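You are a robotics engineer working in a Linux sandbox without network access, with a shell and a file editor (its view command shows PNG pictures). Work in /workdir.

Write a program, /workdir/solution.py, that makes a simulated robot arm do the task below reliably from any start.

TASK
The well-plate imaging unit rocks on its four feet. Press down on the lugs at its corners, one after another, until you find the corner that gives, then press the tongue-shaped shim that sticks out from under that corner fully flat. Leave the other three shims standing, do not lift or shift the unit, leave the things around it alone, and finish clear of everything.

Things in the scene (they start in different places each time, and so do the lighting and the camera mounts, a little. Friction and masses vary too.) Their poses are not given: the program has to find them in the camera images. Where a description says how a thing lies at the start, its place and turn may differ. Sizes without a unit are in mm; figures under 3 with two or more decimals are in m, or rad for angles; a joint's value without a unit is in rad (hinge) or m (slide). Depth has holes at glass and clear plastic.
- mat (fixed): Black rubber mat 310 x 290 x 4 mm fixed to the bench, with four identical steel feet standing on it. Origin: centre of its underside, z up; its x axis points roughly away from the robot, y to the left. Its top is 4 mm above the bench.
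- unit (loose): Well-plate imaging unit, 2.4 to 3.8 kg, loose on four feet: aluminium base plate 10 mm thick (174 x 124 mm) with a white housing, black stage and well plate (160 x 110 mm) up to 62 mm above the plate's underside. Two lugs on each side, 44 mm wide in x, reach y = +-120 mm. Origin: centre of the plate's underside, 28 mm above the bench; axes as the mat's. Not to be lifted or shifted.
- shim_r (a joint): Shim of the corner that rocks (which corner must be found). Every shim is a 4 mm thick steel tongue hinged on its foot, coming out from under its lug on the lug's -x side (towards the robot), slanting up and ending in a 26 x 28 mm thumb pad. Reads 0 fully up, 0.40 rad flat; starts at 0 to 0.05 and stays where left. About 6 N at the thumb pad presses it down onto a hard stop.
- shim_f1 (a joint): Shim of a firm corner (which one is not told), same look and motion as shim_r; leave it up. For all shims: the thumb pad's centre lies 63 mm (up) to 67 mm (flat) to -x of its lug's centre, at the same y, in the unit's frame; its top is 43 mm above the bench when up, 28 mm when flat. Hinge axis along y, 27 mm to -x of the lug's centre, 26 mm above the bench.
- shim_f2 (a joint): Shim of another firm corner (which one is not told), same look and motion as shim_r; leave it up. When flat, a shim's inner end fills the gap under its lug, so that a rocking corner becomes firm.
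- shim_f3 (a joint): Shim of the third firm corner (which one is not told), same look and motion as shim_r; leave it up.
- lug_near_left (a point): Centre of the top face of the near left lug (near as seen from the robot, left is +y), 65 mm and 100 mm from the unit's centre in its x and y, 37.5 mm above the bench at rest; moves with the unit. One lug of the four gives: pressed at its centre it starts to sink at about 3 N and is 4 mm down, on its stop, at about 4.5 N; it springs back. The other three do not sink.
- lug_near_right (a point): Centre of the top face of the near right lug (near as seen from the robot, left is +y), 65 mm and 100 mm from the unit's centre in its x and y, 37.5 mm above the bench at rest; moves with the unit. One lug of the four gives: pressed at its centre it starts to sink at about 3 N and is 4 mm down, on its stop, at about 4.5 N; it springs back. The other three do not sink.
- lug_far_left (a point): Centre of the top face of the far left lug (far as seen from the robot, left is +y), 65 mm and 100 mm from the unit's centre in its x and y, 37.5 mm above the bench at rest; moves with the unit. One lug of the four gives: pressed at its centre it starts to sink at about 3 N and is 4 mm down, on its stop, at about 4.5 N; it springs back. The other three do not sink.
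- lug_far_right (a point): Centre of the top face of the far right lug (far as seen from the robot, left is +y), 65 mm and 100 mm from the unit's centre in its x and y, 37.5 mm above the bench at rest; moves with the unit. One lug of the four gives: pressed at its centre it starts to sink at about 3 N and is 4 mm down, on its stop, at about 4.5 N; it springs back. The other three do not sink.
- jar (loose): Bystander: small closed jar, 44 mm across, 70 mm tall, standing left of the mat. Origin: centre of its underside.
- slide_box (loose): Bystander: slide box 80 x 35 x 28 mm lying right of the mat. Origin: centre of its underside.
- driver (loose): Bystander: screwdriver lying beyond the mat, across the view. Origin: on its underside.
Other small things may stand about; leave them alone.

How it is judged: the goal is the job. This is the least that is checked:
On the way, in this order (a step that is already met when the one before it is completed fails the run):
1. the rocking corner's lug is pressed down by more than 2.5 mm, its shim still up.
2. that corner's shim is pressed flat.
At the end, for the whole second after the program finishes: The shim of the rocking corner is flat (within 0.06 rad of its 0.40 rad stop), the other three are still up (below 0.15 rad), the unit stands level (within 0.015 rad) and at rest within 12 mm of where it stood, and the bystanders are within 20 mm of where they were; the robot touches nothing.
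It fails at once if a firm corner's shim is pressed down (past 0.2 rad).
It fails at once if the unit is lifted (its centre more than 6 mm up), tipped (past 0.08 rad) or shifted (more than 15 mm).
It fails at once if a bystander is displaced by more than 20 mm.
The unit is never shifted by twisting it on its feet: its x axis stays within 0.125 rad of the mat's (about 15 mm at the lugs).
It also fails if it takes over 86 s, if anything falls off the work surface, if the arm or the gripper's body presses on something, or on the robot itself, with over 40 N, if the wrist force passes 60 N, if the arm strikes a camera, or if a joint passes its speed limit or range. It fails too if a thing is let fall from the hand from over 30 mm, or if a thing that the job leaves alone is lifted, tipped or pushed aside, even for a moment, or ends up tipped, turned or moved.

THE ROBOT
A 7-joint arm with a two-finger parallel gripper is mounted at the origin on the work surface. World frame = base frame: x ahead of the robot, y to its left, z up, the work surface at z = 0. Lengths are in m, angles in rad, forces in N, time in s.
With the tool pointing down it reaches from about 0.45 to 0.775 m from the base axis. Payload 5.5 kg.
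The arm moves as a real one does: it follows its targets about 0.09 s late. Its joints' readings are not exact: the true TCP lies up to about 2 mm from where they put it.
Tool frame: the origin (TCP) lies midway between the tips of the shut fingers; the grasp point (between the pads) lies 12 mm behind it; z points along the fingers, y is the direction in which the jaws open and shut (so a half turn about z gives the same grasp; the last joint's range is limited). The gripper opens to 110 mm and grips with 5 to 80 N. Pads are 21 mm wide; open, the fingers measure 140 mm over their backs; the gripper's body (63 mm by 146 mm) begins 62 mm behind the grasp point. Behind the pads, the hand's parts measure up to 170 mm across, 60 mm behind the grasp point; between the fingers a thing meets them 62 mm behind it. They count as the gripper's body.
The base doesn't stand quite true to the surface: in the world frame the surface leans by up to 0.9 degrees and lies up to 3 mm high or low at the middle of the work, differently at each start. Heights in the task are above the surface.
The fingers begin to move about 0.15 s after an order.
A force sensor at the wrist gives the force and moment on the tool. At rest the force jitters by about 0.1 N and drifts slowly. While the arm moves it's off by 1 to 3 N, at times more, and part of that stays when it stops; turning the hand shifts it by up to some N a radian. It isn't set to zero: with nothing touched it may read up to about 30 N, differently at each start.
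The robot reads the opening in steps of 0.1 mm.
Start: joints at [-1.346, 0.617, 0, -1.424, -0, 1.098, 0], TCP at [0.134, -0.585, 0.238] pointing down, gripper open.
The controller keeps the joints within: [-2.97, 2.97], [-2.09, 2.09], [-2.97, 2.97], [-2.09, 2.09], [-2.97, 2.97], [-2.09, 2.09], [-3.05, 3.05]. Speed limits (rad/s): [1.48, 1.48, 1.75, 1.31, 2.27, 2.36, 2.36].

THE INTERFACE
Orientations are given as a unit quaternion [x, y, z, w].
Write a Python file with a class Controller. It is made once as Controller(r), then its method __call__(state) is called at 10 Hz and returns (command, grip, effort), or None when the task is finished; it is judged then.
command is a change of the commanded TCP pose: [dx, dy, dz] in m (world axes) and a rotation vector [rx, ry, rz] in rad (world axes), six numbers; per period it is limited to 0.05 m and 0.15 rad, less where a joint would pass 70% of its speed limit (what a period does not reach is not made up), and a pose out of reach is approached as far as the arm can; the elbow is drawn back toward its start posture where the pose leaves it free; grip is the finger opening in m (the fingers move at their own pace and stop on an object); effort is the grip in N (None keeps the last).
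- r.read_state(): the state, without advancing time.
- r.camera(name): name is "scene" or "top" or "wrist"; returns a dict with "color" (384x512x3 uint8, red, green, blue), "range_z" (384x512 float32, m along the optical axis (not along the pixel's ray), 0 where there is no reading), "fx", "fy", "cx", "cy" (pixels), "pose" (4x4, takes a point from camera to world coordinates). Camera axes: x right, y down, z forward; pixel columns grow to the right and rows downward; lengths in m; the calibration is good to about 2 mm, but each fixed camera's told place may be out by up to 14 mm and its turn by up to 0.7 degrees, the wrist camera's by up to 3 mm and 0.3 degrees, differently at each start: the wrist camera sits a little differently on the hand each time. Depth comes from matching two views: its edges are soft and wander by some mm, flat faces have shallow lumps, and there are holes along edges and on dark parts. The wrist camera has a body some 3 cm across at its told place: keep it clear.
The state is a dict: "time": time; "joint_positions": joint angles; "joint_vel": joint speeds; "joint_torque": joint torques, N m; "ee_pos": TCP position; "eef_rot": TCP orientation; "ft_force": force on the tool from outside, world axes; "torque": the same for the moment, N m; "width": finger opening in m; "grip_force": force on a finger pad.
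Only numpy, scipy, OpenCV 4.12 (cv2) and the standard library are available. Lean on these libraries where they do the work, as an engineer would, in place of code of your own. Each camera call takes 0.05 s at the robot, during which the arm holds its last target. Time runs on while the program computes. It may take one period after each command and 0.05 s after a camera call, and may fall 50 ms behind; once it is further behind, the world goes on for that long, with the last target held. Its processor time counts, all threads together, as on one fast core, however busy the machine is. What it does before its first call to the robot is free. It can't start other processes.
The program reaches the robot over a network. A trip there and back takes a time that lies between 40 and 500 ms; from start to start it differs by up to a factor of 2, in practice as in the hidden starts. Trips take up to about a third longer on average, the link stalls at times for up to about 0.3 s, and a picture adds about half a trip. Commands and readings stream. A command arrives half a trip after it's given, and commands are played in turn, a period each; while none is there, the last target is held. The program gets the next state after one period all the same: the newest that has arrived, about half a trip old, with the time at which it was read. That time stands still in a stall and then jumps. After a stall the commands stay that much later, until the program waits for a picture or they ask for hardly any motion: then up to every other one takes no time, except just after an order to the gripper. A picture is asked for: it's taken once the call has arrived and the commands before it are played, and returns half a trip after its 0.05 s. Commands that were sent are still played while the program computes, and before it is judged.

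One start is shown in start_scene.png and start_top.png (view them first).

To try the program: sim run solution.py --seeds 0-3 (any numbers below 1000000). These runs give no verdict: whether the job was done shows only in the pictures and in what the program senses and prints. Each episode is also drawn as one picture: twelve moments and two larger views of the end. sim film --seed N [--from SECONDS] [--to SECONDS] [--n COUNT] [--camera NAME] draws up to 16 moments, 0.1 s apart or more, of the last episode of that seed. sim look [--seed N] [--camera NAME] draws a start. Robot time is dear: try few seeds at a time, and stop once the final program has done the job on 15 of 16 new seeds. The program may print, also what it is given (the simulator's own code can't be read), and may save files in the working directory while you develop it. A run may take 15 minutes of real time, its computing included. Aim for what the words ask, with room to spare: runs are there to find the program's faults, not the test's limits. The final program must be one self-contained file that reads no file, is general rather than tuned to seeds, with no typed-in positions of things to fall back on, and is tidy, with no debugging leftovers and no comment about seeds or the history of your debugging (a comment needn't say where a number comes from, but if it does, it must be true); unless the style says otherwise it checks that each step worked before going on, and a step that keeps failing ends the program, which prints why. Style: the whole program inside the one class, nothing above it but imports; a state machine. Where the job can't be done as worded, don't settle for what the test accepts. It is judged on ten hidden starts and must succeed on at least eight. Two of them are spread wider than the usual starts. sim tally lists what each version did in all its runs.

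View /workdir/start_scene.png

View /workdir/start_top.png

```bash
cd /workdir; ls -la; sim --help; sim run --help; sim look --help; sim film --help; nproc; python3 -V
```

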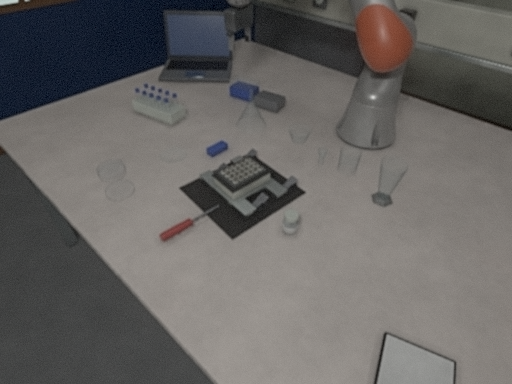

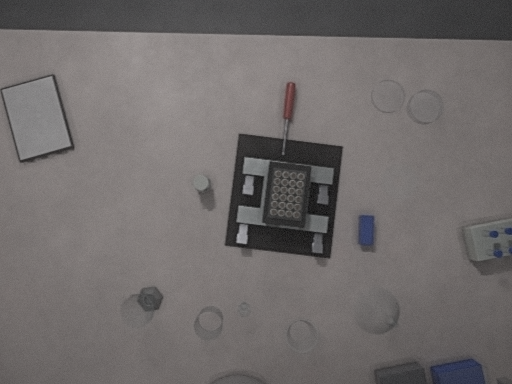

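```text
total 520
drwxr-xr-x  3 agent agent   4096 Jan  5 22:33 .
drwxr-xr-x 23 root  root    4096 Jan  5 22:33 ..
drwxr-xr-x  2 agent agent   4096 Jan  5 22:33 pics
-rw-r--r--  1 agent agent 263583 Jan  1  1970 start_scene.png
-rw-r--r--  1 agent agent 252503 Jan  1  1970 start_top.png
usage: sim [-h] {run,look,film,tally} ...

positional arguments:
  {run,look,film,tally}

options:
  -h, --help            show this help message and exit
usage: sim run [-h] [--seeds SEEDS] [--film] program

positional arguments:
  program

options:
  -h, --help     show this help message and exit
  --seeds SEEDS
  --film
usage: sim look [-h] [--seed SEED] [--camera CAMERA]

options:
  -h, --help       show this help message and exit
  --seed SEED
  --camera CAMERA
usage: sim film [-h] [--seed SEED] [--from START] [--to STOP] [--n N]
                [--camera CAMERA]

options:
  -h, --help       show this help message and exit
  --seed SEED
  --from START
  --to STOP
  --n N
  --camera CAMERA
4
Python 3.13.15
```

```bash
cd /workdir; ls -la pics; sim tally; mkdir -p data; cat > probe0.py <<'E'
import numpy as np, pickle, time
class Controller:
    def __init__(s, r):
        s.r=r
        st=r.read_state(); print(st)
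        d={n:r.camera(n) for n in ("scene","top","wrist")}
        d['state']=st
        for n in ("scene","top","wrist"):
            print(n,{k:v for k,v in d[n].items() if k not in('color','range_z')})
        print(r.read_state()['time'])
        pickle.dump(d,open('data/p0_%d.pkl'%int(abs(st['ft_force'][0])*1000),'wb'))
    def __call__(s,st):
        return None
E
sim run probe0.py --seeds 0-3; ls data pics
```

```text
total 8
drwxr-xr-x 2 agent agent 4096 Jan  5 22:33 .
drwxr-xr-x 3 agent agent 4096 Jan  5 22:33 ..
no runs yet
seed 0: ran (1.79 s)
  peaks (forces smoothed over 0.04 s; joint_speed as a share of its limit): {'wrist_N': 0.02, 'joint_speed': 0.0}
  printed:
    {'time': 0.0, 'joint_positions': array([-1.34600328e+00,  6.17298446e-01,  6.42087437e-06, -1.42439829e+00,
            1.25823994e-08,  1.09829010e+00,  6.27587437e-06]), 'joint_vel': array([-0.00347544, -0.00187893, -0.00291989, -0.00052241,  0.00138861,
            0.0057534 ,  0.00055859]), 'joint_torque': array([-1.10899458e-01, -5.98289191e+01, -4.66117918e-01,  2.48514577e+01,
           -6.35828628e-01, -3.35121558e-02,  3.09898538e-02]), 'ee_pos': array([ 0.1337529 , -0.58493232,  0.23751179]), 'eef_rot': array([ 6.23336147e-01,  7.81953581e-01, -4.99020285e-04,  6.29001955e-04]), 'ft_force': array([  3.78645651,   7.22024948, -12.09026099]), 'torque': array([ 0.23860172, -0.24567037, -0.07367967]), 'grip_force': 0.0, 'width': 0.11052300000000001}
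    scene {'fx': 335.9275708964728, 'fy': 335.9275708964728, 'cx': 259.5915668568306, 'cy': 193.11702362041848, 'pose': array([[-0.67375281,  0.49985743, -0.54424232,  1.18231553],
           [ 0.73867097,  0.47605759, -0.47721522,  0.48128004],
           [ 0.02055111, -0.7235411 , -0.68997531,  0.78088927],
           [ 0.        ,  0.        ,  0.        ,  1.        ]])}
    top {'fx': 441.2491525406437, 'fy': 441.2491525406437, 'cx': 251.94823765894049, 'cy': 188.35465454082288, 'pose': array([[-0.01303839, -0.99686443,  0.07804681,  0.54252856],
           [-0.99989163,  0.01353191,  0.00579783, -0.04458837],
           [-0.00683577, -0.07796276, -0.99693284,  1.19733867],
           [ 0.        ,  0.        ,  0.        ,  1.        ]])}
    wrist {'fx': 399.83409726246987, 'fy': 399.83409726246987, 'cx': 248.71309158445115, 'cy': 193.16803172861052, 'pose': array([[-9.75168513e-01, -2.12305868e-01, -6.30284783e-02,
             1.66039467e-01],
           [-2.21463926e-01,  9.34434458e-01,  2.78901369e-01,
            -6.52131706e-01],
           [-3.16415216e-04,  2.85934367e-01, -9.58249152e-01,
             3.74385958e-01],
           [ 0.00000000e+00,  0.00000000e+00,  0.00000000e+00,
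             1.00000000e+00]])}
    0.4583
seed 1: ran (1.77 s)
  peaks (forces smoothed over 0.04 s; joint_speed as a share of its limit): {'wrist_N': 0.04, 'joint_speed': 0.0}
  printed:
    {'time': 0.0, 'joint_positions': array([-1.34599935e+00,  6.17301980e-01,  7.43323311e-07, -1.42440230e+00,
            1.08406067e-06,  1.09830082e+00, -1.70683184e-06]), 'joint_vel': array([-2.95018468e-03, -5.69097668e-05,  3.64622020e-03,  3.03879362e-03,
            1.93527236e-03,  2.83478670e-03,  1.52058343e-03]), 'joint_torque': array([ 7.30104425e-01, -6.00056777e+01, -4.46590054e-02,  2.47900245e+01,
           -5.61487756e-01,  9.40124806e-04,  3.05540416e-02]), 'ee_pos': array([ 0.13375118, -0.58492724,  0.23750823]), 'eef_rot': array([ 6.23333491e-01,  7.81955708e-01, -4.94242502e-04,  6.21132287e-04]), 'ft_force': array([ 1.05937864, -6.92414286, -3.11873997]), 'torque': array([-0.08435375, -0.00897522, -0.02353064]), 'grip_force': 0.0, 'width': 0.11052300000000001}
    scene {'fx': 335.9275708964728, 'fy': 335.9275708964728, 'cx': 259.5915668568306, 'cy': 193.11702362041848, 'pose': array([[-0.65272456,  0.50273083, -0.56675599,  1.19734773],
           [ 0.75743318,  0.44852299, -0.47447033,  0.46929902],
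           [ 0.01567223, -0.73897823, -0.67354699,  0.72040179],
           [ 0.        ,  0.        ,  0.        ,  1.        ]])}
    top {'fx': 441.2491525406437, 'fy': 441.2491525406437, 'cx': 251.94823765894049, 'cy': 188.35465454082288, 'pose': array([[-0.01993921, -0.99687985,  0.07637407,  0.52985146],
           [-0.99977892,  0.02039045,  0.00513299, -0.02000415],
           [-0.00667428, -0.07625483, -0.99706602,  1.21054523],
           [ 0.        ,  0.        ,  0.        ,  1.        ]])}
    wrist {'fx': 399.83409726246987, 'fy': 399.83409726246987, 'cx': 248.71309158445115, 'cy': 193.16803172861052, 'pose': array([[-9.75168552e-01, -2.12305721e-01, -6.30283815e-02,
             1.66041663e-01],
           [-2.21463758e-01,  9.34434498e-01,  2.78901368e-01,
            -6.52131530e-01],
           [-3.16461893e-04,  2.85934345e-01, -9.58249159e-01,
             3.74388086e-01],
           [ 0.00000000e+00,  0.00000000e+00,  0.00000000e+00,
             1.00000000e+00]])}
    0.4333
seed 2: ran (1.93 s)
  peaks (forces smoothed over 0.04 s; joint_speed as a share of its limit): {'wrist_N': 0.03, 'joint_speed': 0.0}
  printed:
    {'time': 0.0, 'joint_positions': array([-1.34599383e+00,  6.17302146e-01,  3.40104891e-06, -1.42439870e+00,
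           -3.28656791e-06,  1.09830403e+00,  1.08875050e-06]), 'joint_vel': array([ 0.00233614,  0.00115274,  0.00189217, -0.00299073,  0.00193331,
            0.00078217,  0.0003069 ]), 'joint_torque': array([-3.09236194e-01, -5.97776010e+01, -5.95694280e-01,  2.48723893e+01,
           -6.36818402e-01, -3.56303937e-02, -5.36792551e-03]), 'ee_pos': array([ 0.13375495, -0.58492714,  0.23750942]), 'eef_rot': array([ 6.23330802e-01,  7.81957851e-01, -4.95231930e-04,  6.20491173e-04]), 'ft_force': array([ -0.28361603,  -2.60492835, -10.38641137]), 'torque': array([ 0.00242557,  0.1593738 , -0.04122111]), 'grip_force': 0.0, 'width': 0.11052300000000001}
    scene {'fx': 335.9275708964728, 'fy': 335.9275708964728, 'cx': 259.5915668568306, 'cy': 193.11702362041848, 'pose': array([[-0.66998657,  0.51139558, -0.53813805,  1.19685416],
           [ 0.74233465,  0.45411708, -0.49266312,  0.49252604],
           [-0.00756806, -0.72955619, -0.683879  ,  0.75829954],
           [ 0.        ,  0.        ,  0.        ,  1.        ]])}
    top {'fx': 441.2491525406437, 'fy': 441.2491525406437, 'cx': 251.94823765894049, 'cy': 188.35465454082288, 'pose': array([[ 0.01323674, -0.99584016,  0.09015073,  0.5300335 ],
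           [-0.99982068, -0.01440269, -0.01229518, -0.02060075],
           [ 0.01354245, -0.08997182, -0.99585223,  1.22300506],
           [ 0.        ,  0.        ,  0.        ,  1.        ]])}
    wrist {'fx': 399.83409726246987, 'fy': 399.83409726246987, 'cx': 248.71309158445115, 'cy': 193.16803172861052, 'pose': array([[-9.75168560e-01, -2.12305710e-01, -6.30282915e-02,
             1.66042183e-01],
           [-2.21463721e-01,  9.34434558e-01,  2.78901195e-01,
            -6.52127684e-01],
           [-3.16502480e-04,  2.85934157e-01, -9.58249215e-01,
             3.74391346e-01],
           [ 0.00000000e+00,  0.00000000e+00,  0.00000000e+00,
             1.00000000e+00]])}
    0.575
seed 3: ran (1.8 s)
  peaks (forces smoothed over 0.04 s; joint_speed as a share of its limit): {'wrist_N': 0.03, 'joint_speed': 0.0}
  printed:
    {'time': 0.0, 'joint_positions': array([-1.34599775e+00,  6.17301415e-01, -5.85800040e-07, -1.42439928e+00,
            6.55107925e-06,  1.09829866e+00,  2.33614111e-06]), 'joint_vel': array([ 0.00048534,  0.00200775, -0.00082459, -0.00133676, -0.00024651,
           -0.00138172,  0.00013315]), 'joint_torque': array([-9.10752288e-01, -6.00561400e+01, -8.95740068e-01,  2.47018686e+01,
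           -6.66969336e-01,  1.33039388e-02,  3.74714075e-02]), 'ee_pos': array([ 0.1337532 , -0.58492892,  0.23750965]), 'eef_rot': array([ 6.23335842e-01,  7.81953831e-01, -4.94427254e-04,  6.24656249e-04]), 'ft_force': array([3.42042302, 0.0200416 , 0.38543299]), 'torque': array([ 0.00135477, -0.04663643, -0.03260078]), 'grip_force': 0.0, 'width': 0.11052300000000001}
    scene {'fx': 335.9275708964728, 'fy': 335.9275708964728, 'cx': 259.5915668568306, 'cy': 193.11702362041848, 'pose': array([[-0.66849395,  0.52048061, -0.53123984,  1.18939503],
           [ 0.74355125,  0.45262566, -0.49220072,  0.48347918],
           [-0.01572814, -0.72403726, -0.68958152,  0.76220451],
           [ 0.        ,  0.        ,  0.        ,  1.        ]])}
    top {'fx': 441.2491525406437, 'fy': 441.2491525406437, 'cx': 251.94823765894049, 'cy': 188.35465454082288, 'pose': array([[ 0.02379567, -0.99735917,  0.06861814,  0.52718065],
           [-0.99968235, -0.02316853,  0.00992097, -0.02944215],
           [-0.00830499, -0.06883242, -0.99759367,  1.21932108],
           [ 0.        ,  0.        ,  0.        ,  1.        ]])}
    wrist {'fx': 399.83409726246987, 'fy': 399.83409726246987, 'cx': 248.71309158445115, 'cy': 193.16803172861052, 'pose': array([[-9.75168522e-01, -2.12305870e-01, -6.30283287e-02,
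             1.66040254e-01],
           [-2.21463886e-01,  9.34434515e-01,  2.78901208e-01,
            -6.52130921e-01],
           [-3.16517868e-04,  2.85934177e-01, -9.58249209e-01,
             3.74387238e-01],
           [ 0.00000000e+00,  0.00000000e+00,  0.00000000e+00,
             1.00000000e+00]])}
    0.4583
4 run
data:
p0_1059.pkl
p0_283.pkl
p0_3420.pkl
p0_3786.pkl

pics:
```

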